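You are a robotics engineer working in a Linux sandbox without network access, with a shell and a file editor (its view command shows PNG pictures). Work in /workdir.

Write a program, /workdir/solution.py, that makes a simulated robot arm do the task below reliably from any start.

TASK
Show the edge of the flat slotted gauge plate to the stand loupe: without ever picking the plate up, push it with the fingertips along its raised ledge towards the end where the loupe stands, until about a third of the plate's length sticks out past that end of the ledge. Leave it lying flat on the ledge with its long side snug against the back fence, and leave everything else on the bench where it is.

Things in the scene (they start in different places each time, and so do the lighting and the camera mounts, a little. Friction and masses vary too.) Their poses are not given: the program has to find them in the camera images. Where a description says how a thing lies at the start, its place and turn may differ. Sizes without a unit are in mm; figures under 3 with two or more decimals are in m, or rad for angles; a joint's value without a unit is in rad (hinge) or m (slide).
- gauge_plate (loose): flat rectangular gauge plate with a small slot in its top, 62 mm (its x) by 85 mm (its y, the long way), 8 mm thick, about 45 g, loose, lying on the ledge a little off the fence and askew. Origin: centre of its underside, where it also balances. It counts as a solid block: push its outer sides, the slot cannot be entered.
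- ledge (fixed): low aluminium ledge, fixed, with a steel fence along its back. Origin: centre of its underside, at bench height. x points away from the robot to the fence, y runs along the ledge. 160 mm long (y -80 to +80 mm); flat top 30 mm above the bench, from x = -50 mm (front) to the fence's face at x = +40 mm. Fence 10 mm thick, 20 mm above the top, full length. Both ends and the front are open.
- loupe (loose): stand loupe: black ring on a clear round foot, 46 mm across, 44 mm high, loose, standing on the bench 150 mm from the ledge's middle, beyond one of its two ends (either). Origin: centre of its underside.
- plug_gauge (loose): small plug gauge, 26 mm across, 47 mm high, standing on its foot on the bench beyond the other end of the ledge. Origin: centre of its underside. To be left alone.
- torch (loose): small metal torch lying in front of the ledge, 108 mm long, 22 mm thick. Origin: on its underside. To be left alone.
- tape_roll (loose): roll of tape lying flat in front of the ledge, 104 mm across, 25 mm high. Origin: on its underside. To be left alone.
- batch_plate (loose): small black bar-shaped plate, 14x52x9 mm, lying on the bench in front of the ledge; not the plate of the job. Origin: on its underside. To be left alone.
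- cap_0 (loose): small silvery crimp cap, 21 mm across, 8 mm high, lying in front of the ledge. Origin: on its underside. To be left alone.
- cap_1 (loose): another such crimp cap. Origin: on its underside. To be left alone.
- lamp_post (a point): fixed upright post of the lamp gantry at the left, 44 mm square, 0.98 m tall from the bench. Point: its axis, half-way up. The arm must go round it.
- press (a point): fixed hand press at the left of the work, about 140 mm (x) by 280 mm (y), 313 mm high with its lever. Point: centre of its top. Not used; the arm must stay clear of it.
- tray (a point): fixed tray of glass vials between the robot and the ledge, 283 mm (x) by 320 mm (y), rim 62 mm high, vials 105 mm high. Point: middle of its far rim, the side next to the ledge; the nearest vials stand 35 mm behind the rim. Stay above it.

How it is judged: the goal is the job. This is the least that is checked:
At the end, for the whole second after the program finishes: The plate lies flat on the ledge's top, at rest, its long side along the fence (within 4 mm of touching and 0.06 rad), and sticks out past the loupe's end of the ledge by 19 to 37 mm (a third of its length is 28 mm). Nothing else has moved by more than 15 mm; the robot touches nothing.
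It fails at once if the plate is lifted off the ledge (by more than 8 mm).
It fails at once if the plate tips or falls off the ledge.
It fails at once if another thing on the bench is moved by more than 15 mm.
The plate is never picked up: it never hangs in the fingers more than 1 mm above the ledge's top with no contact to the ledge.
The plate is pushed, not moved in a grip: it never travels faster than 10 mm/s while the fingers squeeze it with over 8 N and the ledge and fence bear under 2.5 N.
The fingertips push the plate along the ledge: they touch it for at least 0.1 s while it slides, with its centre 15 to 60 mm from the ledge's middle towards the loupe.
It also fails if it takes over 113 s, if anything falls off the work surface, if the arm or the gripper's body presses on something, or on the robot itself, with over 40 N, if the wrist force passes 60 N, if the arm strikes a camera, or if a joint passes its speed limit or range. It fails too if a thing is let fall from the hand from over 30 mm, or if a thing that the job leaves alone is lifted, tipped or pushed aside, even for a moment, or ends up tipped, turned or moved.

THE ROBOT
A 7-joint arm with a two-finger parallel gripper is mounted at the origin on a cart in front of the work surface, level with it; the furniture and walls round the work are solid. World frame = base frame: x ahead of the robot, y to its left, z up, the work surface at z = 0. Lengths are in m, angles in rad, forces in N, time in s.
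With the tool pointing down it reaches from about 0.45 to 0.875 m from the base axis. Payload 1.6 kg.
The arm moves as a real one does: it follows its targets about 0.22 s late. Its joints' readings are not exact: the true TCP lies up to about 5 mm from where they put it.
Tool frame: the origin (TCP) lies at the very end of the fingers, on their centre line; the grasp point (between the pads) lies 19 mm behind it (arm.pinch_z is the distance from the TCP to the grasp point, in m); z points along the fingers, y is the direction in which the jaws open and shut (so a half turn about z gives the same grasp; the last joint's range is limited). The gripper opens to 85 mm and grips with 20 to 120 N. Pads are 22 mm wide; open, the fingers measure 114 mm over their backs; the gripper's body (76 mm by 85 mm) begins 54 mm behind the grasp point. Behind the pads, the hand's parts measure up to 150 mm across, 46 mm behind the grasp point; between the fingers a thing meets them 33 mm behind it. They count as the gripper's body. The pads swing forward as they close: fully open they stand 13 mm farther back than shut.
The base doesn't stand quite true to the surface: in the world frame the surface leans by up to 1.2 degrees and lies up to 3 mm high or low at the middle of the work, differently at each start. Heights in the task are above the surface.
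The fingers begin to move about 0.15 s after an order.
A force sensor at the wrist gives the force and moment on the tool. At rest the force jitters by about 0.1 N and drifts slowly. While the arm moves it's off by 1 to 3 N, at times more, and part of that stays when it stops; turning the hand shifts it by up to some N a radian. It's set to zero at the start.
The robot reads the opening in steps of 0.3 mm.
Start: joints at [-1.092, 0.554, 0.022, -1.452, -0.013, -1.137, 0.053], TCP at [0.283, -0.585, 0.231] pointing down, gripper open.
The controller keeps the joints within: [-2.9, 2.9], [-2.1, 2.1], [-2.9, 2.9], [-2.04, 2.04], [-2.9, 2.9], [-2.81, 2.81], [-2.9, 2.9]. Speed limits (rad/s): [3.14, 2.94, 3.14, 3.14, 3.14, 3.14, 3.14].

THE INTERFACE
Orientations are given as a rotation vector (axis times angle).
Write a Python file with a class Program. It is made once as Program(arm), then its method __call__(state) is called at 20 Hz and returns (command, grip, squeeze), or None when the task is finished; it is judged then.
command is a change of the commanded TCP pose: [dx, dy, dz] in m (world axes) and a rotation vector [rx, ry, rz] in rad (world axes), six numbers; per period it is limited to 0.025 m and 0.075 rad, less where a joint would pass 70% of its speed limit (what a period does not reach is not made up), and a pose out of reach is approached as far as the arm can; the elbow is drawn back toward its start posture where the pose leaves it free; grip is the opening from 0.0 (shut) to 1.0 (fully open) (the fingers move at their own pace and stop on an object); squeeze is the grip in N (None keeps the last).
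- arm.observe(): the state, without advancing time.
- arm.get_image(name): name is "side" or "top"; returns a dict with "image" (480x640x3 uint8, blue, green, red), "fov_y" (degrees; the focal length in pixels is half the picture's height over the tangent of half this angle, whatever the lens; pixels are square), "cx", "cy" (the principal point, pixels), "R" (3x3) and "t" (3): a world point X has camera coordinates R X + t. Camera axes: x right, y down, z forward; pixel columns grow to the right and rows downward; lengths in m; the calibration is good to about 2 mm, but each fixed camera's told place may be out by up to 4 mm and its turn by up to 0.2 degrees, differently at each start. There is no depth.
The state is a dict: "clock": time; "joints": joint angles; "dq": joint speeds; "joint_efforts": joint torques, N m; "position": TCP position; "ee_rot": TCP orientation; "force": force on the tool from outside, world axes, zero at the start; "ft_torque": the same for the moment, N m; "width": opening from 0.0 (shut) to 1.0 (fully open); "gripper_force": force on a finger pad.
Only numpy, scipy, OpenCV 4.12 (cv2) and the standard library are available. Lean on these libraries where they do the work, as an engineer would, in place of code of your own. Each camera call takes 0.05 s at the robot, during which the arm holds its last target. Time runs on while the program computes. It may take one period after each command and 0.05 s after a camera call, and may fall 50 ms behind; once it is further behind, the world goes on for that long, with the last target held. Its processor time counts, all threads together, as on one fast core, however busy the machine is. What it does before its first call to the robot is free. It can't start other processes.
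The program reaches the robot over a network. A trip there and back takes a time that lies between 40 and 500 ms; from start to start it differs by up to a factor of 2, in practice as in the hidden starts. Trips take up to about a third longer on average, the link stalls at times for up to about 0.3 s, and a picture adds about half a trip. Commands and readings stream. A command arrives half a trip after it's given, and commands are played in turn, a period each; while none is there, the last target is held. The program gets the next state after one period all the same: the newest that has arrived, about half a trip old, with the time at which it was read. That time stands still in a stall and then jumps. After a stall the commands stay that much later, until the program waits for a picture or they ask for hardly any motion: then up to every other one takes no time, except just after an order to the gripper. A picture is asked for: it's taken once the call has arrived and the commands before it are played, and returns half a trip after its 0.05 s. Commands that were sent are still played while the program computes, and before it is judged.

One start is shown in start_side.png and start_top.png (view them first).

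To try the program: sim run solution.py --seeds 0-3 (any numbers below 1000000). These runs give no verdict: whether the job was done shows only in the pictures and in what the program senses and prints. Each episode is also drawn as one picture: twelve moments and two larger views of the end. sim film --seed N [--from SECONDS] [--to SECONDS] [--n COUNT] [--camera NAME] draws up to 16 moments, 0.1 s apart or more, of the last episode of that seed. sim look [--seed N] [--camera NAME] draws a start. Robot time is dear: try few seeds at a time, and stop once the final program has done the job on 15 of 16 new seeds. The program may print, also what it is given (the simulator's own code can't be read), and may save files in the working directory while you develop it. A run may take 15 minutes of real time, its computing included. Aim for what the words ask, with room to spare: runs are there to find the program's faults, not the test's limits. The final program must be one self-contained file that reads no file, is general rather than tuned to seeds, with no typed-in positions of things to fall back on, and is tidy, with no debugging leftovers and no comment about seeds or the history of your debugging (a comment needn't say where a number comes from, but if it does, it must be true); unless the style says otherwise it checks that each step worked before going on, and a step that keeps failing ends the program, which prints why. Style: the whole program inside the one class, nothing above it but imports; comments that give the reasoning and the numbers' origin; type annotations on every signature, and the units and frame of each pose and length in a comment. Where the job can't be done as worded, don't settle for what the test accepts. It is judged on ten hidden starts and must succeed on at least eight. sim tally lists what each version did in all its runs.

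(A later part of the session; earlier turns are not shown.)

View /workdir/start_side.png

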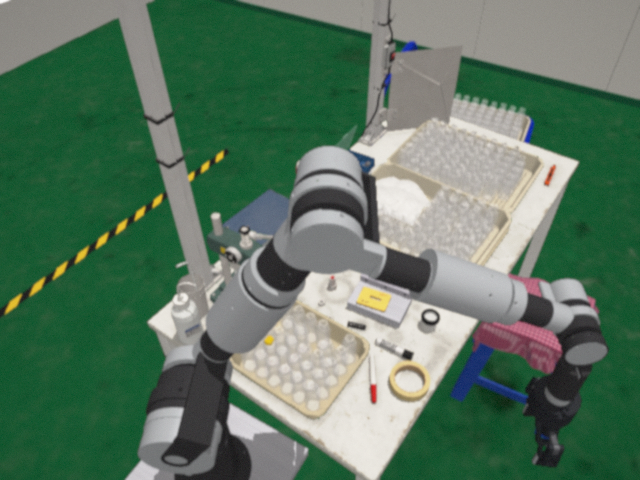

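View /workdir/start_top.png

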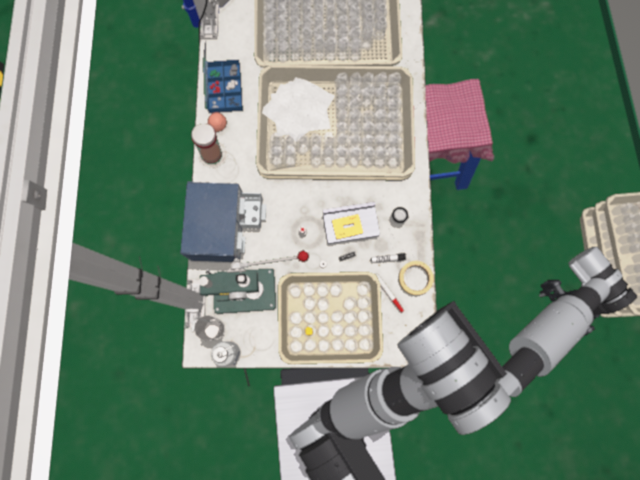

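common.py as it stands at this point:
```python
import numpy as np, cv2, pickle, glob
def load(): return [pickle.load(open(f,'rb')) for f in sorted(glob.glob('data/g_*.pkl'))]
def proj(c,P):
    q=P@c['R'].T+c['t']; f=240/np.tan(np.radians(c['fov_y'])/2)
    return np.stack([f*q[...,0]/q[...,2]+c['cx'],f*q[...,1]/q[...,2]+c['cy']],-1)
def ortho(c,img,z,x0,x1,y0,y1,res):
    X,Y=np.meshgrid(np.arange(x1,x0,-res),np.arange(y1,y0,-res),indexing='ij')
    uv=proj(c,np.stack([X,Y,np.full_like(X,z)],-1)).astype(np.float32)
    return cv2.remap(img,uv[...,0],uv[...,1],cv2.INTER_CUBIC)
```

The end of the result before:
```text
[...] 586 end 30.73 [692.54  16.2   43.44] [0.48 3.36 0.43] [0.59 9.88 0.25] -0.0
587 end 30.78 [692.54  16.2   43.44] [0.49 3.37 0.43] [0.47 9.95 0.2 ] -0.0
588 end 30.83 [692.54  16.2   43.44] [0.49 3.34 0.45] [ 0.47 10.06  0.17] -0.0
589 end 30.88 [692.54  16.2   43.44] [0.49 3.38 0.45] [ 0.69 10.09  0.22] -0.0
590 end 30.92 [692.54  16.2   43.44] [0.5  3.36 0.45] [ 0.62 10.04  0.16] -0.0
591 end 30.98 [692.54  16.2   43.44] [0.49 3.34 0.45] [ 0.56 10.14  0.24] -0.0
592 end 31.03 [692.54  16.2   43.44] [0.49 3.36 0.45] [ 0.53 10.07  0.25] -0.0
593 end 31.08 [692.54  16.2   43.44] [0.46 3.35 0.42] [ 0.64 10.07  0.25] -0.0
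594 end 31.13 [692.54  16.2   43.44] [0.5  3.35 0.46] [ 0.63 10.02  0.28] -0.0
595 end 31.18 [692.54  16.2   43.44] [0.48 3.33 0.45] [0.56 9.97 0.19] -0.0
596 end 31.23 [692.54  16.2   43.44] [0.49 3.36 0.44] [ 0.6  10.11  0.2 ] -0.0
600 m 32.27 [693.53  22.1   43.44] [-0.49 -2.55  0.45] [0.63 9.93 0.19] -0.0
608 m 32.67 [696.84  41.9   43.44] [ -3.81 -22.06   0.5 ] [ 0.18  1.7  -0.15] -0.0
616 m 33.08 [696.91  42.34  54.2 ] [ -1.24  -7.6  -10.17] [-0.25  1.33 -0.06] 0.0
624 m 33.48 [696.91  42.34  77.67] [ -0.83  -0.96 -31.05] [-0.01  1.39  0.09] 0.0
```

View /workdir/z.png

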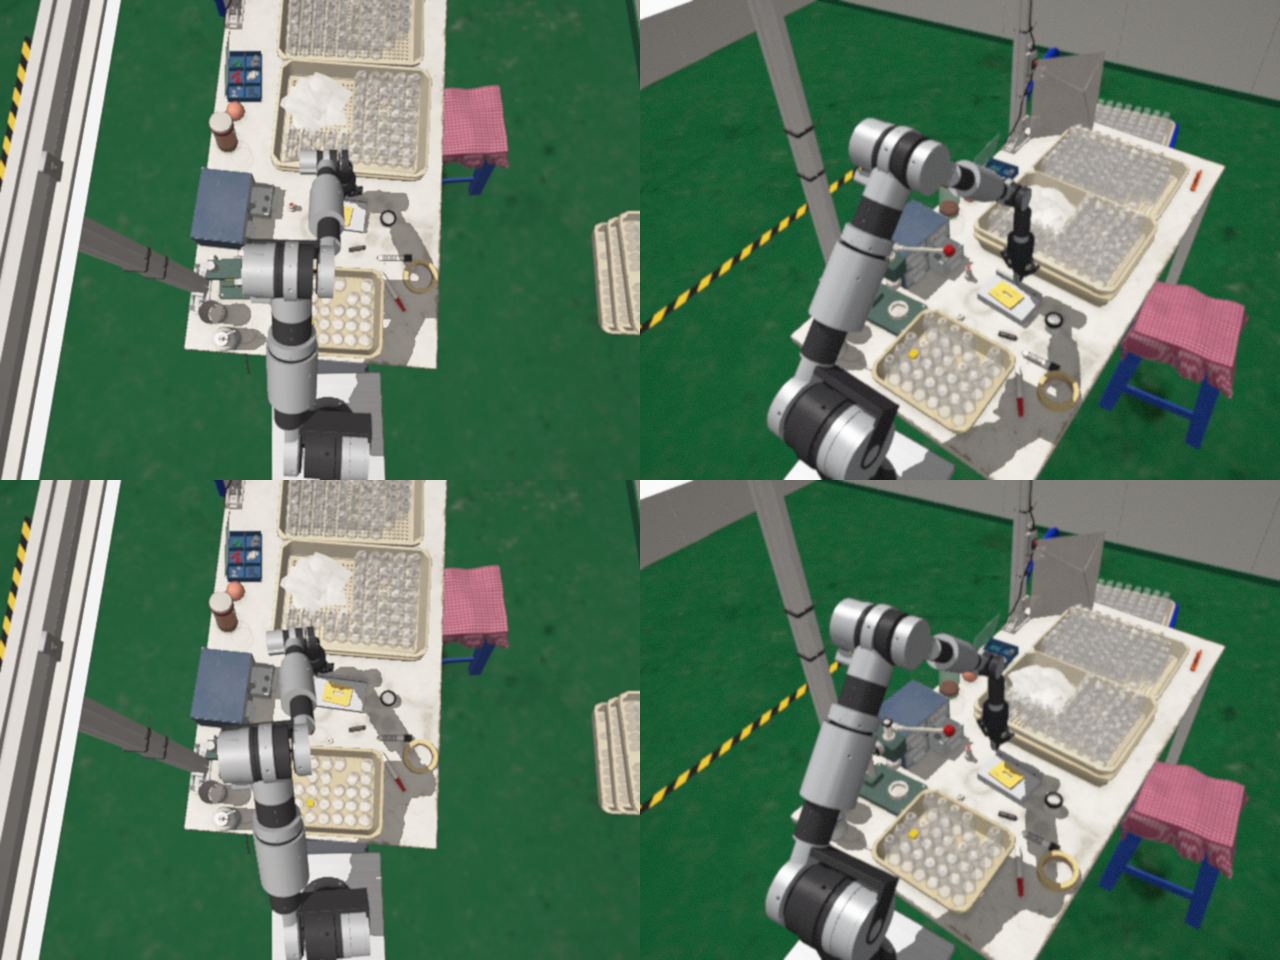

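```bash
cd /workdir; cat > solution.py <<'E'
from collections.abc import Generator, Sequence
from typing import Any

import cv2
import numpy as np
from scipy.optimize import OptimizeResult, least_squares
from scipy.spatial.transform import Rotation
from scipy.special import ndtr


class Program:
    """Slides the gauge plate along the ledge until a third of it overhangs towards the loupe.

    The top camera finds plate, ledge and loupe. Camera and joint errors add up to a centimetre,
    more than the plate is thick, so the shut fingers then feel for the fence's top, face and end.
    From those touches they press the plate to the fence, push it along and press it home again.
    Presses are checked by where the fingers stop, the push and the result by the camera.

    Lengths are in m, angles in rad, forces in N, times in s. Frames:
      world  the robot's base frame. A "pose" is (x, y, yaw) of a thing in the world, as the
             top camera sees it.
      ledge  origin under the ledge's middle, x to the fence, y along the ledge, z up.
      job    the ledge frame, mirrored if need be so that +y points to the loupe. For the TCP it
             also holds the correction found by touch.
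    """

    # A motion: yields one six-number command a period and may return a result.
    Motion = Generator[np.ndarray, None, Any]

    # Sizes from the task sheet (m; positions in the ledge frame).
    PLATE_X, PLATE_Y, PLATE_Z = 0.062, 0.085, 0.008
    END_Y, FRONT_X, TOP_Z = 0.080, -0.050, 0.030
    FENCE_X, FENCE_BACK_X, FENCE_Z = 0.040, 0.050, 0.050
    LOUPE_Y, LOUPE_RADIUS, LOUPE_Z = 0.150, 0.023, 0.044
    OVERHANG = PLATE_Y / 3

    # Half sizes of the shut fingertips (m), jaws along the ledge: half a pad's width in x, and
    # in y about what touches on the fence's end gave. Errors in them cancel, since the faces
    # that feel the fence are the faces that push the plate.
    TIP_X, TIP_Y = 0.011, 0.007

    # Heights (m, job frame) and margins (m).
    CLEARANCE = 0.003            # tips over the ledge; a 1.2 degree lean takes 2 mm in 90 mm
    BITE = PLATE_Z - CLEARANCE   # how much of the tips meets the plate, and so the fence too
    HOP_Z = FENCE_Z + 0.012      # over fence, loupe (44 mm) and plug gauge (47 mm)
    TRAVEL_Z = 0.160             # well over the vials (105 mm)
    STAND_OFF = 0.007            # tips to plate when they come down beside it
    DOUBT = 0.014                # camera (4 mm, 0.2 degrees at 1.5 m) plus joints (5 mm)

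    # Motion.
    PERIOD = 0.05                # s
    TRAVEL_SPEED, HOP_SPEED, PUSH_SPEED, FEEL_SPEED = 0.25, 0.08, 0.02, 0.008   # m/s, mean
    CONTACT_FORCE = 3.0          # N; creeping, the reading wanders by under 1 N
    BUMP_FORCE = 15.0            # N; no free move or push of a 45 g plate comes near this
    # How far (m) a feeling target may run ahead of the TCP reading. The arm gives about 7 N/mm
    # down and 3 N/mm sideways, so this bounds a touch to about 20 N however late the link is.
    LEAD_DOWN, LEAD_SIDEWAYS = 0.003, 0.0045
    LOOK_SWING = -0.6            # rad about the base, away from the press, to uncover the ledge
    TRIES = 3
    LAST_START = 88.0            # s; a stroke and a look begun by then end within the 113 s

    BLUR = 0.8                   # px, standard deviation of an edge in the picture

    def __init__(self, arm: Any) -> None:
        self.arm = arm
        self.state: dict[str, Any] = {}
        self.target = np.zeros(3)       # commanded TCP position, world, m
        self.ledge = np.zeros(3)        # pose of the ledge, world, (m, m, rad)
        self.side = 1                   # sign of the loupe's y in the ledge frame
        self.correction = np.zeros(3)   # TCP reading minus camera's prediction, job axes, m
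        self.script = self.run()

    def __call__(self, state: dict[str, Any]) -> tuple[np.ndarray, float, float] | None:
        self.state = state
        command = next(self.script, None)
        if command is None:
            return None
        self.target = self.target + command[:3]
        return command, 0.0, 20.0       # the fingers stay shut: nothing can be gripped

    # ---------------------------------------------------------------- the job

    def run(self) -> Motion:
        """Does the job, or backs away and says why it could not."""
        self.target = np.array(self.state["position"])
        try:
            yield from self.show_plate()
        except RuntimeError as reason:
            print(f"Stopped: {reason}.")
            yield from self.back_away()

    def show_plate(self) -> Motion:
        plate = self.survey()
        yield from self.swing(self.to_world([self.FENCE_X, 0, self.TRAVEL_Z]), self.turn_to_ledge())
        yield from self.feel_fence()

        # With the fence as a guide, the long push cannot steer the plate off the ledge.
        for _ in range(self.TRIES):
            yield from self.press_to_fence(plate)
            plate = np.array([self.FENCE_X - self.PLATE_X / 2, plate[1], 0.0])
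            yield from self.push_along(plate)
            plate = yield from self.look()
            if self.overhang(plate) > self.OVERHANG - 0.006:
                break
        else:
            raise RuntimeError("the plate does not follow the push along the ledge")

        # The push can leave the plate a little off the fence, so always press it home.
        for _ in range(self.TRIES):
            yield from self.press_to_fence(plate)
            plate = yield from self.look()
            gap = self.FENCE_X - self.PLATE_X / 2 - plate[0]
            result = (f"overhang {self.overhang(plate) * 1e3:.1f} mm, "
                      f"gap {gap * 1e3:.1f} mm, skew {plate[2]:.3f} rad")
            # The task allows 9 mm, 4 mm and 0.06 rad; some is kept back for the camera's error.
            if abs(self.overhang(plate) - self.OVERHANG) > 0.007:
                raise RuntimeError(f"the plate is not where it was pushed to ({result})")
            if gap < 0.003 and abs(plate[2]) < 0.04:
                print(f"Done: {result}.")
                return
        raise RuntimeError(f"the plate does not stay against the fence ({result})")

    def feel_fence(self) -> Motion:
        """Sets the correction, an axis at a time, by touching the fence's top, face and end."""
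        middle = (self.FENCE_X + self.FENCE_BACK_X) / 2
        low = self.FENCE_Z - self.BITE
        # Pad and fence together are 32 mm wide, so the top is met in spite of the doubt in x.
        # Height has no camera error: 10 mm covers joints (5 mm), bench (3 mm) and its lean.
        touches = [("top", 2, -1, [middle, 0, self.FENCE_Z], 0.010),
                   ("face", 0, 1, [self.FENCE_X - self.TIP_X, 0, low], self.DOUBT),
                   ("end", 1, 1, [middle, -self.END_Y - self.TIP_Y, low], self.DOUBT)]
        for name, axis, sign, expected, doubt in touches:
            direction = sign * np.eye(3)[axis]
            start = expected - doubt * direction
            yield from self.hop(start)
            for _ in range(self.TRIES):
                contact = yield from self.feel(direction, 2 * doubt)
                if contact is not None:
                    break
                yield from self.move(start, self.HOP_SPEED)
            else:
                raise RuntimeError(f"the fingers do not find the fence's {name}")
            self.correction[axis] += contact[axis] - expected[axis]

    def press_to_fence(self, plate: np.ndarray) -> Motion:
        """Pushes the plate (x, y, yaw; job frame, m and rad) by its front side to the fence."""
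        self.check_time()
        # Press opposite the middle of the stretch that the fence backs, so the plate squares up.
        y = (plate[1] - self.PLATE_Y / 2 + min(plate[1] + self.PLATE_Y / 2, self.END_Y)) / 2
        x = self.corners(plate)[:, 0].min() - self.STAND_OFF - self.TIP_X
        home = self.FENCE_X - self.PLATE_X - self.TIP_X     # TCP's x with the plate snug
        z = self.TOP_Z + self.CLEARANCE
        if x + self.TIP_X > self.FRONT_X + 0.012:           # half a pad or more over the ledge
            yield from self.land(x, y)
        else:
            yield from self.hop([x, y, z])
        for _ in range(self.TRIES):
            yield from self.move([home - 0.003, y, z], self.PUSH_SPEED)
            contact = yield from self.feel(np.array([1.0, 0, 0]), 0.007)
            yield from self.move([home - self.STAND_OFF, y, z], self.PUSH_SPEED)
            if contact is not None and abs(contact[0] - home) < 0.002:
                return
        raise RuntimeError("the fingers do not stop a plate's width from the fence")

    def push_along(self, plate: np.ndarray) -> Motion:
        """Pushes the plate (x, y, yaw; job frame, m and rad) by its rear end to the overhang."""
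        self.check_time()
        # The flat back of a finger spans the plate's centre line, so the plate goes straight;
        # it is set 3 mm to the front so that any turn is into the fence.
        x, z = plate[0] - 0.003, self.TOP_Z + self.CLEARANCE
        stop = self.END_Y + self.OVERHANG - self.PLATE_Y - self.TIP_Y
        yield from self.land(x, self.corners(plate)[:, 1].min() - self.STAND_OFF - self.TIP_Y)
        yield from self.move([x, stop, z], self.PUSH_SPEED)
        yield from self.settle()
        yield from self.move([x, stop - self.STAND_OFF, z], self.PUSH_SPEED)

    def land(self, x: float, y: float) -> Motion:
        """Feels for the ledge's top at (x, y; job frame, m), then hovers at pushing height.

        This takes out the bench's lean and shows that the tips are beside the plate, not on it.
        """
        yield from self.hop([x, y, self.TOP_Z + self.PLATE_Z + 0.002])
        contact = yield from self.feel(np.array([0, 0, -1.0]), self.PLATE_Z + 0.007)
        if contact is None or contact[2] > self.TOP_Z + self.PLATE_Z / 2:
            raise RuntimeError("the fingers do not come down on the ledge beside the plate")
        self.correction[2] += contact[2] - self.TOP_Z
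        yield from self.move([x, y, self.TOP_Z + self.CLEARANCE], self.PUSH_SPEED)

    def look(self) -> Motion:
        """Swings the arm out of the view; returns the plate's (x, y, yaw; job frame, m, rad)."""
        above = self.to_world([*self.to_job(self.target)[:2], self.TRAVEL_Z])
        yield from self.glide(above, self.TRAVEL_SPEED / 2)
        yield from self.swing(self.place([0, 0, self.LOOK_SWING], [*self.ledge[:2], self.TRAVEL_Z]))
        yield from self.settle()
        for _ in range(self.TRIES):
            pose = self.find_plate(self.arm.get_image("top"))
            if pose is not None:
                return self.on_ledge(pose)
        raise RuntimeError("the plate is no longer seen")

    def check_time(self) -> None:
        if self.state["clock"] > self.LAST_START:
            raise RuntimeError("no time is left for another stroke")

    # ---------------------------------------------------------------- motion

    def step(self, point: np.ndarray, turn: Sequence[float] = (0, 0, 0)) -> np.ndarray:
        """The command that takes the target to point (world, m) and turns it (world, rad)."""
        return np.r_[point - self.target, turn]

    def ramp(self, distance: float, speed: float) -> np.ndarray:
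        """Shares of the way after each period, for a smooth move (m) at a mean speed (m/s)."""
        u = np.linspace(0, 1, max(5, int(distance / speed / self.PERIOD)) + 1)[1:]
        return u * u * (3 - 2 * u)

    def check_force(self) -> None:
        force = np.linalg.norm(self.state["force"])
        if force > self.BUMP_FORCE:
            raise RuntimeError(f"the hand met something unexpected ({force:.0f} N)")

    def glide(self, goal: np.ndarray, speed: float, guarded: bool = True) -> Motion:
        """Moves the TCP straight to goal (world, m) at a mean speed (m/s)."""
        start = self.target
        for share in self.ramp(np.linalg.norm(goal - start), speed):
            if guarded:
                self.check_force()
            yield self.step(start + share * (goal - start))

    def move(self, goal: Sequence[float], speed: float) -> Motion:
        """Moves the TCP straight to goal (job frame, m) at a mean speed (m/s)."""
        yield from self.glide(self.to_world(goal), speed)

    def swing(self, goal: np.ndarray, turn: Sequence[float] = (0, 0, 0)) -> Motion:
        """Arcs round the base to goal (world, m), turning the hand by turn (world, rad)."""
        start, end = (np.array([np.hypot(*p[:2]), np.arctan2(p[1], p[0]), p[2]])
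                      for p in (self.target, goal))
        done = 0.0
        for share in self.ramp(np.linalg.norm(goal - self.target), self.TRAVEL_SPEED):
            self.check_force()
            radius, bearing, z = start + share * (end - start)
            yield self.step(self.place([0, 0, bearing], [radius, 0, z]),
                            np.multiply(turn, share - done))
            done = share

    def hop(self, goal: Sequence[float]) -> Motion:
        """Goes up, across and straight down to goal (job frame, m)."""
        here = self.to_job(self.target)
        if here[2] > self.TRAVEL_Z - 0.01:
            yield from self.swing(self.to_world([*goal[:2], self.TRAVEL_Z]))
            yield from self.move([*goal[:2], self.HOP_Z], self.TRAVEL_SPEED / 2)
        else:
            yield from self.move([*here[:2], self.HOP_Z], self.HOP_SPEED)
            yield from self.move([*goal[:2], self.HOP_Z], self.HOP_SPEED)
            yield from self.pause(0.2)      # the arm lags 0.22 s and would cut the corner
        yield from self.move(goal, self.HOP_SPEED / 2)

    def pause(self, seconds: float) -> Motion:
        for _ in range(round(seconds / self.PERIOD)):
            yield np.zeros(6)

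    def settle(self) -> Motion:
        """Waits until the TCP is seen at its target; returns the force at rest (world, N)."""
        forces = []
        for _ in range(round(4.0 / self.PERIOD)):
            self.check_force()
            # Joint friction leaves the TCP up to about 1 mm from its target.
            arrived = np.linalg.norm(self.state["position"] - self.target) < 0.0018
            forces = forces + [self.state["force"]] if arrived else []
            if len(forces) == 5:
                return np.median(forces, axis=0)
            yield np.zeros(6)
        raise RuntimeError("the arm does not reach its target")

    def feel(self, direction: np.ndarray, reach: float) -> Motion:
        """Creeps along direction (unit, job axes) for up to reach (m), and backs off a contact.

        Returns where the TCP was at the contact (job frame, m), or None if it met nothing.
        """
        rest = yield from self.settle()
        along = self.to_world(direction) - self.to_world([0, 0, 0])
        lead = self.LEAD_DOWN if direction[2] else self.LEAD_SIDEWAYS
        start, ordered, pressed = self.target, 0.0, 0
        # Even on the slowest link the lead lets the TCP make over 2 mm/s.
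        for _ in range(round((reach / 0.002 + 2.0) / self.PERIOD)):
            gone = (self.state["position"] - start) @ along
            pressed = pressed + 1 if (rest - self.state["force"]) @ along > self.CONTACT_FORCE else 0
            if pressed == 2:        # twice running, so that one jolt is no contact
                contact = self.to_job(self.state["position"])
                yield from self.glide(start + (gone - 0.002) * along, self.HOP_SPEED, guarded=False)
                yield from self.await_release(rest)
                return contact
            if gone > reach:
                break
            if not pressed:
                ordered = max(ordered, min(ordered + self.FEEL_SPEED * self.PERIOD, gone + lead))
            yield self.step(start + ordered * along)
        return None

    def await_release(self, rest: np.ndarray) -> Motion:
        """Waits until the force is back near its value at rest (world, N)."""
        for _ in range(round(3.0 / self.PERIOD)):
            if np.linalg.norm(self.state["force"] - rest) < self.CONTACT_FORCE:
                return
            yield np.zeros(6)
        raise RuntimeError("the fingers do not come free after a touch")

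    def back_away(self) -> Motion:
        """Gives way to any contact first, so as not to drag the plate up, then rises clear."""
        force = self.state["force"]
        if np.linalg.norm(force) > self.BUMP_FORCE / 2:
            free = self.state["position"] + 0.004 * force / np.linalg.norm(force)
            yield from self.glide(free, self.HOP_SPEED, guarded=False)
        above = np.r_[self.target[:2], max(self.target[2], self.TRAVEL_Z)]
        yield from self.glide(above, self.HOP_SPEED, guarded=False)
        yield from self.pause(0.5)

    def turn_to_ledge(self) -> np.ndarray:
        """The turn (rotation vector, world, rad) that points the hand down, jaws along the ledge."""
        wanted = Rotation.from_euler("xz", [np.pi, self.ledge[2]])
        return (wanted * Rotation.from_rotvec(self.state["ee_rot"]).inv()).as_rotvec()

    # ---------------------------------------------------------------- frames

    @staticmethod
    def place(pose: Sequence[float], points: Any) -> np.ndarray:
        """Takes points (..., 3; m) from a thing's frame to the frame of its (x, y, yaw)."""
        c, s = np.cos(pose[2]), np.sin(pose[2])
        return np.asarray(points) @ np.array([[c, s, 0], [-s, c, 0], [0, 0, 1]]) + [*pose[:2], 0]

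    def to_world(self, point: Sequence[float]) -> np.ndarray:
        """A TCP position (m), job frame to world."""
        return self.place(self.ledge, (point + self.correction) * [1, self.side, 1])

    def to_job(self, point: np.ndarray) -> np.ndarray:
        """A TCP position (m), world to job frame."""
        local = self.place([0, 0, -self.ledge[2]], point - [*self.ledge[:2], 0])
        return local * [1, self.side, 1] - self.correction

    def on_ledge(self, pose: np.ndarray) -> np.ndarray:
        """A pose (m, m, rad), world to job frame. The camera's own error cancels in it."""
        x, y, yaw = self.place([0, 0, -self.ledge[2]], pose - self.ledge)
        return np.array([x, self.side * y, self.side * yaw])

    def corners(self, plate: np.ndarray) -> np.ndarray:
        """The corners (4, 3; m) of the plate at (x, y, yaw), in the same frame."""
        return self.place(plate, [(i * self.PLATE_X / 2, j * self.PLATE_Y / 2, 0)
                                  for i in (-1, 1) for j in (-1, 1)])

    def overhang(self, plate: np.ndarray) -> float:
        """How far (m) the plate (x, y, yaw; job frame) sticks out at the loupe's end."""
        return plate[1] + self.PLATE_Y / 2 - self.END_Y

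    # ---------------------------------------------------------------- vision

    def survey(self) -> np.ndarray:
        """Finds ledge and loupe; returns the plate's (x, y, yaw; job frame, m, rad)."""
        for _ in range(self.TRIES):
            view = self.arm.get_image("top")
            plate = self.find_plate(view)
            if plate is None:
                trouble = "no yellow plate of the right size is seen"
                continue
            self.ledge = self.find_ledge(view, plate)
            side = self.find_loupe_side(view)
            if side is None:
                trouble = "the loupe is not seen 150 mm from the ledge's middle"
                continue
            self.side = side
            return self.on_ledge(plate)
        raise RuntimeError(trouble)

    def find_plate(self, view: dict[str, Any]) -> np.ndarray | None:
        """The pose (world; m, m, rad) of the yellow rectangle of the plate's size, if any."""
        blue, green, red = cv2.split(view["image"].astype(np.float32))
        # As a share of the brightness, yellowness changes little in a shadow.
        yellow = (np.minimum(green, red) - blue) / (green + 10)
        cell, z = 0.002, self.TOP_Z + self.PLATE_Z
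        # A plan view of what lies ahead of the robot within its reach (0.875 m).
        plan = self.grid(np.arange(0.3, 0.9, cell), np.arange(-0.6, 0.6, cell), z)
        chart = self.sample(view, yellow, plan)
        pose, least = None, 0.010       # its sides may be 10 mm out: three pixels
        for level in np.arange(0.15, 0.45, 0.05):
            blobs = cv2.findContours(np.uint8(chart > level), cv2.RETR_EXTERNAL,
                                     cv2.CHAIN_APPROX_SIMPLE)[0]
            for blob in blobs:
                (column, row), (width, height), degrees = cv2.minAreaRect(blob)
                miss = np.abs(np.sort([width, height]) * cell - [self.PLATE_X, self.PLATE_Y]).max()
                if miss < least and cv2.contourArea(blob) > 0.8 * width * height:
                    yaw = (0 if width > height else np.pi / 2) - np.radians(degrees)
                    yaw = (yaw + np.pi / 2) % np.pi - np.pi / 2
                    pose, least = np.r_[plan[round(row), round(column), :2], yaw], miss
        if pose is None:
            return None
        x, y = self.PLATE_X / 2, self.PLATE_Y / 2
        pixels = self.patch(view, pose, x + 0.010, y + 0.010)
        return self.fit(view, yellow, pixels, pose, [((-x, x), (-y, y), (z,))], 0.05).x

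    def find_ledge(self, view: dict[str, Any], plate: np.ndarray) -> np.ndarray:
        """The pose of the ledge under the plate's pose (both world; m, m, rad).

        Its top can be as white as the bench, but the faces of its front and of the fence show
        as two dark stripes. A search for those starts a fit of all the faces in view.
        """
        grey = view["image"].astype(np.float32).mean(axis=2)
        stripes = cv2.morphologyEx(grey, cv2.MORPH_BLACKHAT, np.ones((7, 1), np.uint8))
        ys = np.linspace(-self.END_Y, self.END_Y, 33)
        lines = np.vstack([self.grid([self.FENCE_X], ys, (self.TOP_Z + self.FENCE_Z) / 2)[0],
                           self.grid([self.FRONT_X], ys, self.TOP_Z / 2)[0]])
        # Every place of the ledge's middle, from the plate's, that keeps the plate on the ledge.
        shifts = self.grid(np.arange(-0.016, 0.026, 0.001), np.arange(-0.04, 0.041, 0.002), 0)
        pose, best = plate, -1.0
        for yaw in plate[2] + np.arange(-0.4, 0.4, 0.02):
            middles = self.place([*plate[:2], yaw], shifts.reshape(-1, 3))
            darkness = self.sample(view, stripes, middles[:, None] + self.place([0, 0, yaw], lines))
            score = np.sqrt(darkness).mean(axis=1)      # the root favours whole lines over spots
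            if score.max() > best:
                pose, best = np.r_[middles[score.argmax(), :2], yaw], score.max()

        # Fit the ledge and a 15 mm border, without the plate and its blurred rim.
        pixels = self.patch(view, pose, self.FENCE_BACK_X + 0.015, self.END_Y + 0.015)
        x, y = self.PLATE_X / 2 + 0.003, self.PLATE_Y / 2 + 0.003
        hidden = ((-x, x), (-y, y), (self.TOP_Z, self.TOP_Z + self.PLATE_Z))
        pixels = pixels[self.cover(view, plate, hidden, pixels) < 0.1]
        ends = (-self.END_Y, self.END_Y)
        body, fence = (self.FRONT_X, self.FENCE_BACK_X), (self.FENCE_X, self.FENCE_BACK_X)
        boxes = [(body, ends, (0, self.TOP_Z)), (body, ends, (self.TOP_Z,)),
                 ((self.FRONT_X,), ends, (0, self.TOP_Z)),
                 (fence, ends, (self.TOP_Z, self.FENCE_Z)), (fence, ends, (self.FENCE_Z,))]
        return self.fit(view, grey, pixels, pose, boxes, 10.0).x

    def find_loupe_side(self, view: dict[str, Any]) -> int | None:
        """The sign of y (ledge frame) at which a black ring stands round a bright lens, if any.

        Finding it within 12 mm of its stated distance also confirms the ledge's pose.
        """
        grey = view["image"].astype(np.float32).mean(axis=2)
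        angles = np.linspace(0, 2 * np.pi, 24, endpoint=False)
        circle = np.c_[np.cos(angles), np.sin(angles), np.zeros(24)]
        contrast = {}
        for side in (-1, 1):
            spots = self.grid(np.arange(-0.03, 0.03, 0.001),
                              side * self.LOUPE_Y + np.arange(-0.012, 0.012, 0.001), self.LOUPE_Z)
            centres = self.place(self.ledge, spots.reshape(-1, 1, 3))
            ring, lens = (self.sample(view, grey, centres + radius * circle).mean(axis=1)
                          for radius in (self.LOUPE_RADIUS - 0.002, self.LOUPE_RADIUS / 2))
            contrast[side] = (1 - ring / (lens + 1)).max()
        side = max(contrast, key=contrast.get)
        # In trial pictures the loupe gave about 0.5 to 0.6, the other end under 0.3.
        return side if contrast[side] > max(0.3, contrast[-side] + 0.1) else None

    def fit(self, view: dict[str, Any], layer: np.ndarray, pixels: np.ndarray, pose: np.ndarray,
            boxes: list[tuple], outlier: float) -> OptimizeResult:
        """Refines a pose (world; m, m, rad) until the thing's boxes explain layer at pixels.

        A pixel spans 3 mm, so whole blurred outlines are fitted. The shade of each box and of
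        the background is solved for; misfits over outlier (shadows, print) count for less.
        """
        seen = layer[pixels[:, 1], pixels[:, 0]]

        def misfit(trial: np.ndarray) -> np.ndarray:
            shapes = np.column_stack([np.ones(len(pixels))]
                                     + [self.cover(view, trial, box, pixels) for box in boxes])
            return shapes @ np.linalg.lstsq(shapes, seen, rcond=None)[0] - seen

        return least_squares(misfit, pose, x_scale=[0.001, 0.001, 0.02], loss="soft_l1",
                             f_scale=outlier, max_nfev=30)

    def cover(self, view: dict[str, Any], pose: np.ndarray, box: tuple,
              pixels: np.ndarray) -> np.ndarray:
        """The share of each pixel that a box (xs, ys, zs; m, in the frame of pose) covers."""
        corners = [(x, y, z) for x in box[0] for y in box[1] for z in box[2]]
        corners = self.project(view, self.place(pose, corners))
        hull = corners[cv2.convexHull(np.float32(corners), returnPoints=False)[:, 0]]
        edges = np.roll(hull, -1, axis=0) - hull
        inward = np.c_[-edges[:, 1], edges[:, 0]] / np.linalg.norm(edges, axis=1)[:, None]
        return ndtr((pixels @ inward.T - np.sum(hull * inward, axis=1)) / self.BLUR).prod(axis=1)

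    def patch(self, view: dict[str, Any], pose: np.ndarray, x: float, y: float) -> np.ndarray:
        """The pixels (column, row) of a rectangle of half sizes x, y (m) at pose, ledge high."""
        outline = [(i * x, j * y, self.TOP_Z) for i, j in ((-1, -1), (1, -1), (1, 1), (-1, 1))]
        outline = self.project(view, self.place(pose, outline))
        mask = np.zeros(view["image"].shape[:2], np.uint8)
        cv2.fillConvexPoly(mask, np.int32(outline.round()), 1)
        return np.argwhere(mask)[:, ::-1]

    def sample(self, view: dict[str, Any], layer: np.ndarray, points: np.ndarray) -> np.ndarray:
        """The values of an image layer where points (m, n, 3; world, m) appear."""
        return cv2.remap(layer, np.float32(self.project(view, points)), None, cv2.INTER_LINEAR)

    @staticmethod
    def project(view: dict[str, Any], points: np.ndarray) -> np.ndarray:
        """The pixels (column, row) at which points (..., 3; world, m) appear."""
        local = points @ view["R"].T + view["t"]
        focal = view["image"].shape[0] / 2 / np.tan(np.radians(view["fov_y"]) / 2)
        return focal * local[..., :2] / local[..., 2:] + [view["cx"], view["cy"]]

    @staticmethod
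    def grid(xs: Sequence[float], ys: Sequence[float], z: float) -> np.ndarray:
        """The points (len(xs), len(ys), 3; m) of a level grid."""
        return np.stack(np.meshgrid(xs, ys, [z], indexing="ij"), axis=-1)[:, :, 0]
E
cat > devtail.py <<'E'

import pickle as _pk, time as _t
_Base = Program
class Program(_Base):
    def __init__(s, arm):
        class A:
            def get_image(_, n):
                v=arm.get_image(n); s.views.append(v); return v
        s.real=arm; s.views=[]; s.log=[]; super().__init__(A())
    def __call__(s, st):
        r=super().__call__(st); s.log.append((st,s.target.copy(),s.to_job(st['position'])))
        if r is None:
            name=f'data/r_{int(s.ledge[0]*1e4)}_{int(-s.ledge[1]*1e4)}.pkl'; print(name)
            _pk.dump(dict(log=s.log,views=s.views,ledge=s.ledge,side=s.side,sidev=s.real.get_image('side')),open(name,'wb'))
        return r
    def survey(s):
        p=super().survey(); print('ledge',s.ledge.round(3),s.side,'plate',(p*1e3).round(1)); return p
    def feel(s,d,r):
        c=yield from super().feel(d,r); print(round(s.state['clock'],1),'feel',d.astype(int),None if c is None else (c*1e3).round(1)); return c
    def look(s):
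        p=yield from super().look(); print(round(s.state['clock'],1),'look',(p*1e3).round(1),round(s.overhang(p)*1e3,1)); return p
E
cat > tv2.py <<'E'
from common import *; from solution import Program
np.set_printoptions(precision=1,suppress=True,linewidth=200)
for d in load():
    class A:
        def get_image(s,n): return d['top'][0]
    P=Program(A()); p=P.survey(); print(P.ledge*1e3,P.side,p*1e3)
E
python3 tv2.py && cat solution.py devtail.py > dev.py && sim run dev.py --seeds 1-2
```

```text
[ 607.2  -46.8 -197.2] -1 [ -6.   -9.9 -55.1]
[ 586.8 -177.3  179.6] 1 [ -9.4  -3.2 -25.3]
[617.2 -43.5  43.2] -1 [-13.2   2.   96.2]
[ 613.9 -106.4  -90.1] -1 [-13.6   4.4 112.4]
[ 634.8  -56.7 -165.5] -1 [ -8.2  -8.9 108.8]
[ 636.4 -173.7 -168.4] 1 [ -7.5  -3.6 -81.1]
[ 592.6 -125.9  -49.4] -1 [-2.7 -3.3 40.3]
[ 618.8  -82.4 -115.1] 1 [-11.   11.1  78.7]
[645.1 -91.6 113.7] -1 [-5.2  3.8 30. ]
[ 631.3  -87.6 -120.8] 1 [-11.8 -10.6 -91.1]
[ 594.1 -185.2  150.5] 1 [-9.3  8.3  9.8]
[ 615.  -191.  -189.1] 1 [-11.2  11.  -88.8]
seed 1: ran (51.48 s, 0.31 s of it while the program computed)
  peaks (forces smoothed over 0.04 s; joint_speed as a share of its limit): {'wrist_N': 23.08, 'joint_speed': 0.21}
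  printed:
    ledge [ 0.587 -0.177  0.18 ] 1 plate [ -9.4  -3.2 -25.3]
    7.8 feel [ 0  0 -1] [45.1 -0.5 48.1]
    13.2 feel [1 0 0] [34.  -0.4 45.4]
    17.4 feel [0 1 0] [ 44.5 -98.8  44.5]
    23.4 feel [1 0 0] [-33.4  -3.5  33.3]
    28.9 feel [ 0  0 -1] [  6.1 -60.2  30.6]
    36.8 look [ 9.  64.5 15.5] 27.0
    43.3 feel [ 0  0 -1] [-40.3  50.4  31. ]
    45.9 feel [1 0 0] [-32.9  50.5  33.3]
    49.4 look [ 9.7 64.6  9.9] 27.1
    Done: overhang 27.1 mm, gap -0.7 mm, skew 0.010 rad.
    data/r_5867_1772.pkl
seed 2: ran (55.63 s, 0.3 s of it while the program computed)
  peaks (forces smoothed over 0.04 s; joint_speed as a share of its limit): {'wrist_N': 22.57, 'joint_speed': 0.19}
  printed:
    ledge [ 0.635 -0.057 -0.165] -1 plate [ -8.2  -8.9 108.8]
    8.6 feel [ 0  0 -1] [45.   0.1 48.4]
    13.5 feel [1 0 0] [28.5  0.2 45.4]
    19.7 feel [0 1 0] [ 44.9 -85.   45.4]
    26.0 feel [1 0 0] [-32.8  -9.2  33.3]
    31.9 feel [ 0  0 -1] [  5.9 -65.3  31. ]
    40.1 look [ 8.1 63.3 10. ] 25.8
    47.3 feel [ 0  0 -1] [-41.4  50.5  28.3]
    50.0 feel [1 0 0] [-33.   50.5  33.3]
    53.4 look [ 8.1 63.4 10.9] 25.9
    Done: overhang 25.9 mm, gap 0.9 mm, skew 0.011 rad.
    data/r_6347_566.pkl
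seed 1 drawn, picture: /workdir/pics/film_15_1.png
seed 2 drawn, picture: /workdir/pics/film_15_2.png
2 run
```

View /workdir/pics/film_15_2.png

```bash
cd /workdir; python3 -c "
import pickle,numpy as np
np.set_printoptions(precision=1,suppress=True,linewidth=200)
d=pickle.load(open('data/r_6347_566.pkl','rb'))
for s,t,j in d['log'][340::5]: print(round(s['clock'],1),j*1e3,(s['position']-t)*1e3,s['force'])
"
```

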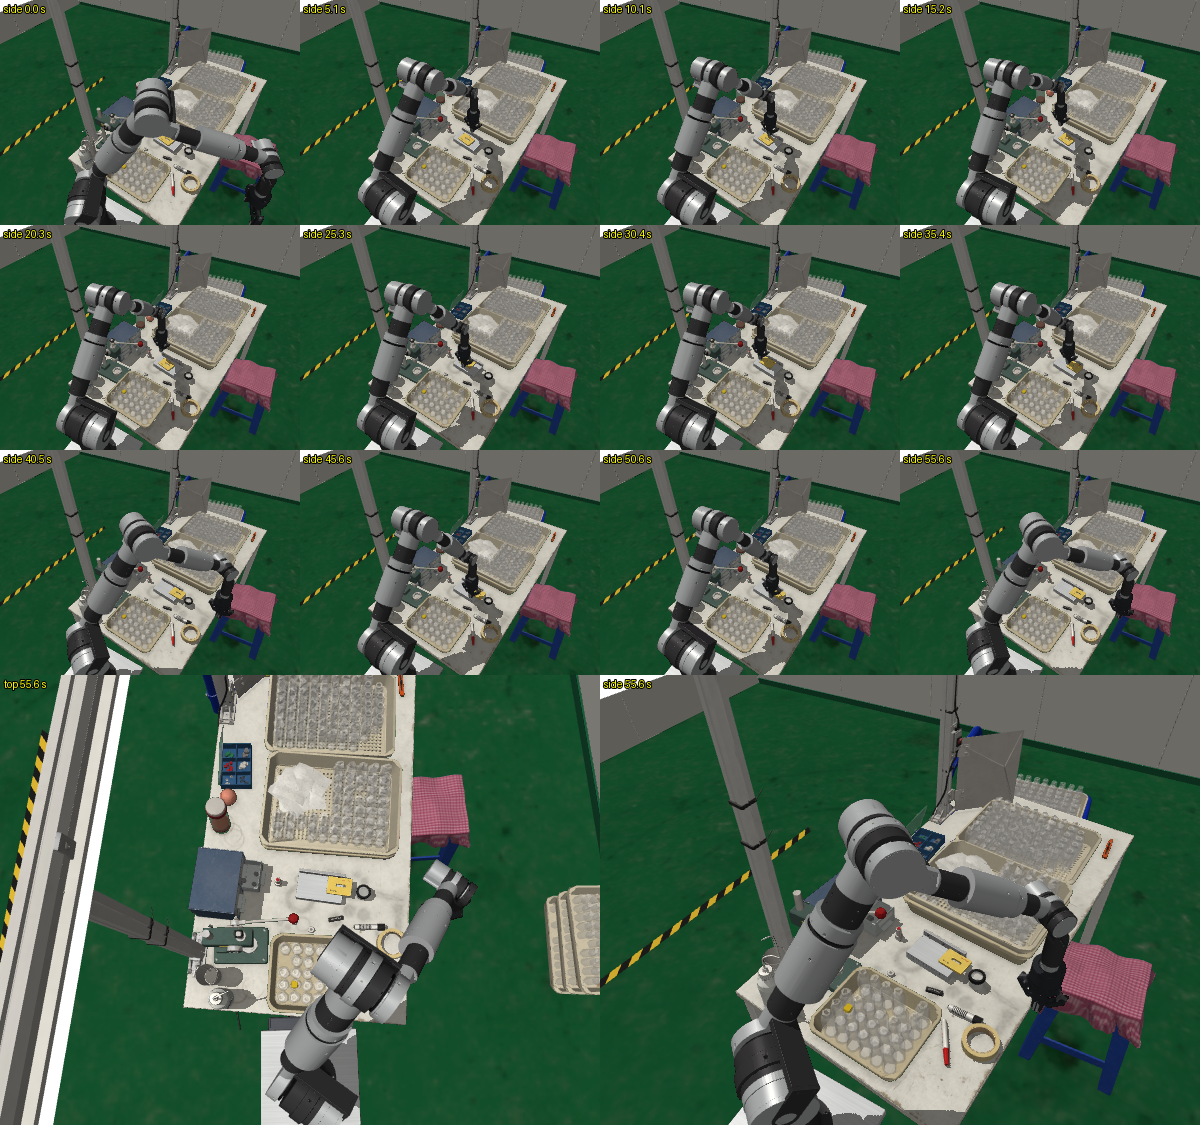

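```text
17.6 [ 44.9 -95.3  45.4] [0.6 4.2 0.4] [ 0.3  1.5 -0.1]
17.8 [ 45.  -93.2  45.5] [0.6 4.1 0.5] [0.  1.7 0. ]
18.1 [ 44.9 -91.1  45.5] [0.6 4.  0.5] [0.2 1.6 0.1]
18.3 [ 44.9 -89.4  45.4] [0.6 4.3 0.4] [0.4 1.6 0.1]
18.6 [ 44.9 -87.3  45.4] [0.6 4.2 0.4] [-0.1  1.8 -0.1]
18.8 [ 44.9 -85.3  45.4] [0.6 4.2 0.4] [ 0.3  1.8 -0. ]
19.0 [ 44.9 -85.   45.4] [0.3 2.2 0.4] [0.2 4.5 0. ]
19.3 [ 44.9 -84.8  45.4] [-0.4 -2.1  0.4] [ 0.6 10.4  0. ]
19.6 [ 44.9 -84.8  45.4] [-0.4 -2.2  0.4] [ 0.7 10.8 -0.1]
19.8 [ 44.9 -87.1  45.9] [ -0.4  -1.9 -14.3] [-0.   2.1 -0.5]
20.1 [ 45.  -88.1  45.9] [  4.6   1.6 -16.1] [-0.1  1.7 -0.2]
20.3 [ 44.8 -88.3  56.4] [21.3 10.6 -5.6] [0.5 1.  0.1]
20.6 [ 40.9 -87.2  62.3] [41.5 22.7  0.3] [ 0.2  2.  -0.4]
20.8 [ 27.4 -76.7  62.2] [53.2 28.4  0.2] [-0.4  1.7  0. ]
21.1 [  6.3 -59.8  62.6] [53.8 27.8  0.6] [0.3 1.8 0.2]
21.3 [-16.4 -42.6  62.7] [45.4 23.3  0.7] [-0.3  2.1  0.8]
21.6 [-39.1 -25.5  62.6] [25.1 12.7  0.6] [-0.6  0.9 -0. ]
21.8 [-54.9 -13.7  62.6] [7.5 3.7 2.2] [ 0.5  0.8 -0.3]
22.1 [-60.8  -9.4  62.5] [ 1.   0.4 15. ] [0.3 1.1 0.1]
22.3 [-61.   -8.6  61.7] [ 0.6 -0.3 27.1] [0.2 1.5 0.6]
22.6 [-61.5  -8.1  50.2] [-0.9 -0.6 17.2] [ 0.4  0.6 -0. ]
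22.8 [-61.9  -8.3  37. ] [-6.5  0.5  4. ] [-0.5  1.6 -0.3]
23.1 [-61.7  -8.6  33.6] [-13.5   2.    0.6] [-0.3  1.6  0.1]
23.3 [-56.1  -9.4  33.6] [-14.9   3.    0.6] [-0.   1.5  0.2]
23.6 [-49.2  -9.   33.5] [-12.5   2.2   0.5] [0.1 1.6 0.5]
23.8 [-42.   -8.7  33.4] [-6.   0.9  0.4] [-0.1  1.2  0.5]
24.1 [-37.3  -8.7  33.4] [-1.3  0.1  0.4] [-0.1  1.7  0.3]
24.3 [-36.2  -8.8  33.5] [-1.   0.1  0.5] [-0.1  1.4  0.1]
24.6 [-36.   -8.8  33.5] [-2.8  0.4  0.5] [0.  1.4 0.2]
24.8 [-35.3  -8.9  33.5] [-4.1  0.7  0.5] [-0.2  1.6  0.1]
25.1 [-33.6  -9.2  33.4] [-4.2  1.1  0.4] [-0.2  1.2  0.1]
25.3 [-32.8  -9.2  33.3] [-3.7  0.9  0.3] [-4.4  3.6  3.3]
25.6 [-32.7  -9.   33.2] [ 2.1 -0.2  0.2] [-9.5  6.2  8.3]
25.8 [-32.7  -9.   33.2] [ 2.1 -0.2  0.2] [-9.4  5.8  9.4]
26.1 [-33.   -8.   32.8] [ 4.9 -1.7 -0.2] [0.1 1.3 0.3]
26.3 [-34.4  -8.   33.3] [  5.4  -1.8 -11.1] [ 0.   1.3 -0.1]
26.6 [-38.1  -8.6  33.4] [  1.3  -1.  -28.6] [-0.1  1.  -0.6]
26.8 [-41.   -8.6  45.4] [-15.2 -12.5 -16.6] [-0.4  1.5 -0.1]
27.1 [-38.3 -10.4  61.9] [-34.3 -30.7  -0.1] [-0.3  1.5 -0.7]
27.3 [-27.9 -22.4  63. ] [-38.6 -35.1   1. ] [-0.7  1.4 -0.1]
27.6 [-10.1 -45.6  62.1] [-19.1 -16.9   0.1] [-0.4  1.  -0.2]
27.8 [  2.7 -61.7  62. ] [-3.9 -3.1  7.8] [-0.6  1.4 -0.2]
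28.1 [  5.6 -64.7  62.5] [-0.5 -0.6 21.8] [0.1 1.6 0. ]
28.3 [  6.9 -65.5  55. ] [ 0.9  0.  15. ] [0.2 1.2 0.7]
28.6 [  5.6 -65.7  42.2] [-0.3  0.4  2.2] [ 0.1  1.4 -0.5]
28.8 [  5.9 -66.   40.9] [0.1 0.7 1.3] [0.2 1.4 0.2]
29.1 [  6.  -65.6  40.7] [0.  0.3 3. ] [ 0.1  1.4 -0. ]
29.3 [  6.  -65.3  40.1] [-0. -0.  3.] [0.2 1.4 0.2]
29.6 [  5.9 -65.3  38.5] [-0.1 -0.1  3. ] [-0.   1.3  0.3]
29.8 [  6.  -65.3  37.7] [-0.  -0.1  3. ] [-0.3  1.4  0. ]
30.1 [  5.9 -65.3  36.2] [-0.1 -0.1  3. ] [-0.2  1.2 -0. ]
30.3 [  6.  -65.3  35.3] [-0.  -0.1  3. ] [-0.1  1.4  0.3]
30.6 [  5.9 -65.3  33.9] [-0.1 -0.1  3. ] [-0.   1.5  0. ]
30.8 [  5.9 -65.3  32.8] [-0.1 -0.1  3. ] [-0.1  1.5  0.1]
31.1 [  5.9 -65.3  31.5] [-0.1 -0.1  3. ] [-0.1  1.3  0.1]
31.3 [  5.9 -65.3  31. ] [-0.1 -0.1  1.2] [-1.7  1.8  6. ]
31.6 [  5.9 -65.3  30.9] [-0.1 -0.1 -2.1] [-4.7  3.  17.8]
31.8 [  6.  -65.3  30.9] [-0.1 -0.1 -2. ] [-3.4  2.1 10.4]
32.1 [  5.7 -65.3  30.7] [-0.3 -0.  -2.2] [-0.1  1.4 -0.3]
32.3 [  5.7 -65.2  32.1] [-0.2  0.5 -0.9] [0.1 1.6 0. ]
32.6 [  5.6 -65.2  32.9] [ 0.1  2.7 -0.1] [-0.3  1.4  0. ]
32.8 [  5.7 -64.8  33.3] [0.7 5.9 0.3] [-0.4  1.8  0. ]
33.1 [  6.2 -62.9  33.6] [1.7 8.8 0.6] [-0.3  1.8 -0. ]
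33.3 [  6.  -59.5  33.6] [ 1.8 11.2  0.6] [0.  1.9 0.1]
33.6 [  5.9 -54.9  33.5] [ 2.1 13.3  0.5] [-0.3  1.9 -0.1]
33.8 [  5.9 -49.3  33.5] [ 2.4 14.8  0.5] [-0.4  1.6  0.1]
34.1 [  5.9 -42.6  33.5] [ 2.6 15.6  0.5] [0.3 1.9 0.3]
34.3 [  6.  -35.6  33.5] [ 2.6 16.1  0.5] [-0.1  1.6  0.2]
34.6 [  5.9 -28.2  33.4] [ 2.6 16.1  0.4] [-0.4  2.2 -0.2]
34.8 [  6.  -20.9  33.5] [ 2.6 15.9  0.5] [-0.1  1.6 -0.1]
35.1 [  6.  -13.8  33.5] [ 2.5 15.2  0.5] [-0.2  1.6 -0.2]
35.3 [ 6.  -6.5 33.5] [ 2.2 13.4  0.5] [ 0.1  1.5 -0.1]
35.6 [ 6.  -0.2 33.5] [ 1.9 11.5  0.5] [-0.3  1.7 -0.2]
35.8 [ 5.9  5.7 33.5] [1.4 8.8 0.5] [0.2 1.7 0.1]
36.1 [ 5.9 10.3 33.4] [0.9 5.8 0.4] [-0.2  1.9 -0.3]
36.3 [ 6.  13.8 33.5] [0.4 2.5 0.5] [-0.2  1.7  0. ]
36.6 [ 6.  15.7 33.4] [0.1 0.6 0.4] [-0.1  1.6 -0. ]
36.8 [ 5.9 15.9 33.4] [-1.1 -5.9  0.4] [-0.1  1.5 -0. ]
37.1 [ 5.9 16.  33.4] [ -1.2  -6.5 -12.8] [0.2 1.5 0. ]
37.3 [ 5.6 11.8 33.5] [ -0.8  -2.3 -53.5] [0.1 2.2 0.1]
37.6 [ 5.2  9.8 45.8] [ -0.8  -0.3 -86.8] [ 0.3  1.1 -0.2]
37.8 [ 6.4  9.5 84.8] [  0.4  -0.2 -74.3] [1.  1.5 0.3]
38.1 [  6.7   9.5 130.7] [  3.3  18.9 -29.3] [-0.2  1.6  0.4]
38.3 [  6.3   9.1 156.3] [16.2 84.2 -3.8] [0.1 1.9 0.8]
38.6 [  6.3  28.9 159.2] [ 42.  151.   -1.1] [0.6 3.  0.5]
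38.8 [  5.1  86.5 160. ] [ 73.5 177.6  -0.4] [ 0.2  1.7 -1.8]
39.1 [ -8.  179.2 160.8] [ 86.2 148.4   0.2] [ 0.7  1.9 -1.3]
39.3 [-35.  267.5 160.9] [63.4 88.5  0.3] [0.6 0.8 0.4]
39.6 [-65.2 334.4 161.1] [22.6 27.5  0.4] [-1.1  0.3 -0.6]
39.8 [-80.9 362.1 161.1] [2.6 2.8 0.4] [-0.4  1.3 -0.1]
40.1 [-82.8 364.9 161.2] [0.3 0.4 0.6] [-0.2  1.5 -0.1]
40.8 [-83.  365.3 161.1] [-17.5 -29.7   0.5] [-0.1  1.7 -0.1]
41.0 [-83.1 364.9 161. ] [ -51.8 -102.8    0.6] [-0.3  0.9  0.2]
41.3 [-70.5 331.5 160.9] [ -61.5 -162.9    0.6] [-0.3  0.2  1.2]
41.5 [-49.3 256.3 160.8] [ -39.9 -169.5    0.8] [ 0.3  0.2 -0.2]
41.8 [-37.  167.5 160.8] [ -15.  -116.1    0.8] [ 0.4  2.6 -0.6]
42.0 [-37.3  87.4 160.8] [ -2.1 -37.2  26.2] [-0.5  2.2  0.6]
42.3 [-40.2  53.8 159.7] [ 0.5 -3.5 72.3] [0.6 1.3 0.9]
42.5 [-40.6  51.7 134.3] [ 0.5 -1.4 72.3] [0.4 1.2 0.7]
42.8 [-41.5  51.6  89.6] [-0.3 -1.1 38.6] [-0.4  2.  -0.2]
43.0 [-41.8  51.1  65.2] [-0.6 -0.6 25.2] [-0.   1.3 -0.2]
43.3 [-40.9  50.5  52.5] [ 0.4 -0.2 12.5] [0.2 1.6 0.2]
43.5 [-41.6  50.5  41.7] [-0.3 -0.1  1.7] [0.  1.6 0.3]
43.8 [-41.3  50.5  40.9] [ 0.  -0.1  1.7] [0.  1.6 0.2]
44.0 [-41.5  50.5  40.5] [-0.2 -0.   3. ] [0.2 1.4 0.1]
44.3 [-41.7  50.5  40.3] [-0.3 -0.   3. ] [-0.   1.7  0.2]
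44.5 [-41.5  50.5  38.8] [-0.2 -0.1  3. ] [-0.   1.5  0.1]
44.8 [-41.6  50.5  37.6] [-0.3 -0.   3. ] [0.1 1.6 0.1]
45.0 [-41.4  50.5  36.2] [-0.1 -0.   3. ] [-0.4  1.5 -0. ]
45.3 [-41.4  50.5  35.1] [-0.1 -0.1  3. ] [-0.3  1.6  0.2]
45.5 [-41.2  50.5  33.8] [ 0.1 -0.1  3. ] [-0.1  1.6 -0.1]
45.8 [-41.1  50.5  32.6] [ 0.1 -0.1  3. ] [ 0.   1.5 -0.1]
46.0 [-41.   50.5  31.5] [ 0.3 -0.1  3. ] [ 0.1  1.4 -0.1]
46.3 [-41.3  50.5  30.2] [ 0.  -0.1  3. ] [ 0.1  1.4 -0.2]
46.5 [-41.3  50.5  29. ] [-0.1 -0.1  3. ] [-0.   1.5 -0. ]
46.8 [-41.3  50.5  28.3] [-0.  -0.1  1.1] [-1.6  2.6  8.8]
47.0 [-41.3  50.5  28.3] [-0.  -0.1 -2.1] [-3.7  4.  21.9]
47.3 [-41.4  50.5  28.4] [-0.1 -0.1 -2. ] [-0.8  2.   6. ]
47.5 [-42.1  50.6  30.9] [-0.8  0.  -2.1] [-0.2  1.6  0. ]
47.8 [-41.9  50.7  32.1] [-5.8  0.7 -0.9] [-0.2  1.6 -0.1]
48.0 [-40.8  50.4  33.5] [-4.8  0.8  0.5] [ 0.1  1.3 -0.1]
48.3 [-36.6  50.2  34.2] [-0.5  0.3  1.2] [ 0.1  1.4 -0.1]
48.5 [-36.2  50.3  33.6] [-1.4  0.4  0.6] [0.2 1.4 0.1]
48.8 [-36.1  50.3  33.5] [-3.2  0.6  0.5] [ 0.   1.5 -0.1]
49.0 [-34.8  50.5  33.5] [-4.   0.6  0.5] [0.  1.7 0.2]
49.3 [-33.1  50.5  33.4] [-4.2  0.6  0.4] [-1.2  2.   0.3]
49.5 [-32.9  50.5  33.3] [-0.2 -0.1  0.3] [-6.7  3.3  5.6]
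49.8 [-32.8  50.6  33.2] [ 2.1 -0.5  0.2] [-10.6   4.7   9.9]
50.0 [-33.1  50.6  32.6] [ 1.9 -0.5 -0.4] [-2.5  2.2  2.5]
50.3 [-34.   50.8  33.1] [ 5.9 -1.4  0.1] [0.  1.6 0.1]
50.5 [-35.3  50.9  33.3] [  4.6  -1.2 -19.5] [0.3 1.7 0.1]
50.8 [-39.2  50.5  34.5] [  0.8  -0.2 -62. ] [-0.   1.8 -0.7]
51.0 [-41.1  50.5  53.2] [ -1.1   0.1 -87. ] [-0.3  1.2 -0.9]
51.3 [-39.8  50.   95.1] [  0.3   0.4 -64.9] [-0.7  2.  -0.7]
51.5 [-39.5  50.  137.8] [  2.6  32.7 -22.4] [-0.3  1.9 -0.3]
51.8 [-39.6  50.8 157.9] [ 14.4 109.2  -2.9] [0.  2.3 0.1]
52.0 [-36.4  82.4 161. ] [ 40.4 168.3  -0.4] [0.8 2.6 0.5]
52.2 [-35.2 150.6 161.5] [ 65.  174.2  -0.6] [ 0.9  2.5 -0.2]
52.5 [-47.  248.3 162.1] [ 54.8 109.4  -0.2] [0.3 1.6 0.1]
52.8 [-68.7 326.7 162.5] [20.5 35.7  0.2] [-1.7  0.8 -0.4]
53.0 [-82.1 361.7 162.7] [1.5 3.4 0.4] [ 0.6  1.  -0.3]
53.3 [-82.5 364.  162.8] [0.7 1.1 0.5] [-0.   1.7 -0.1]
```

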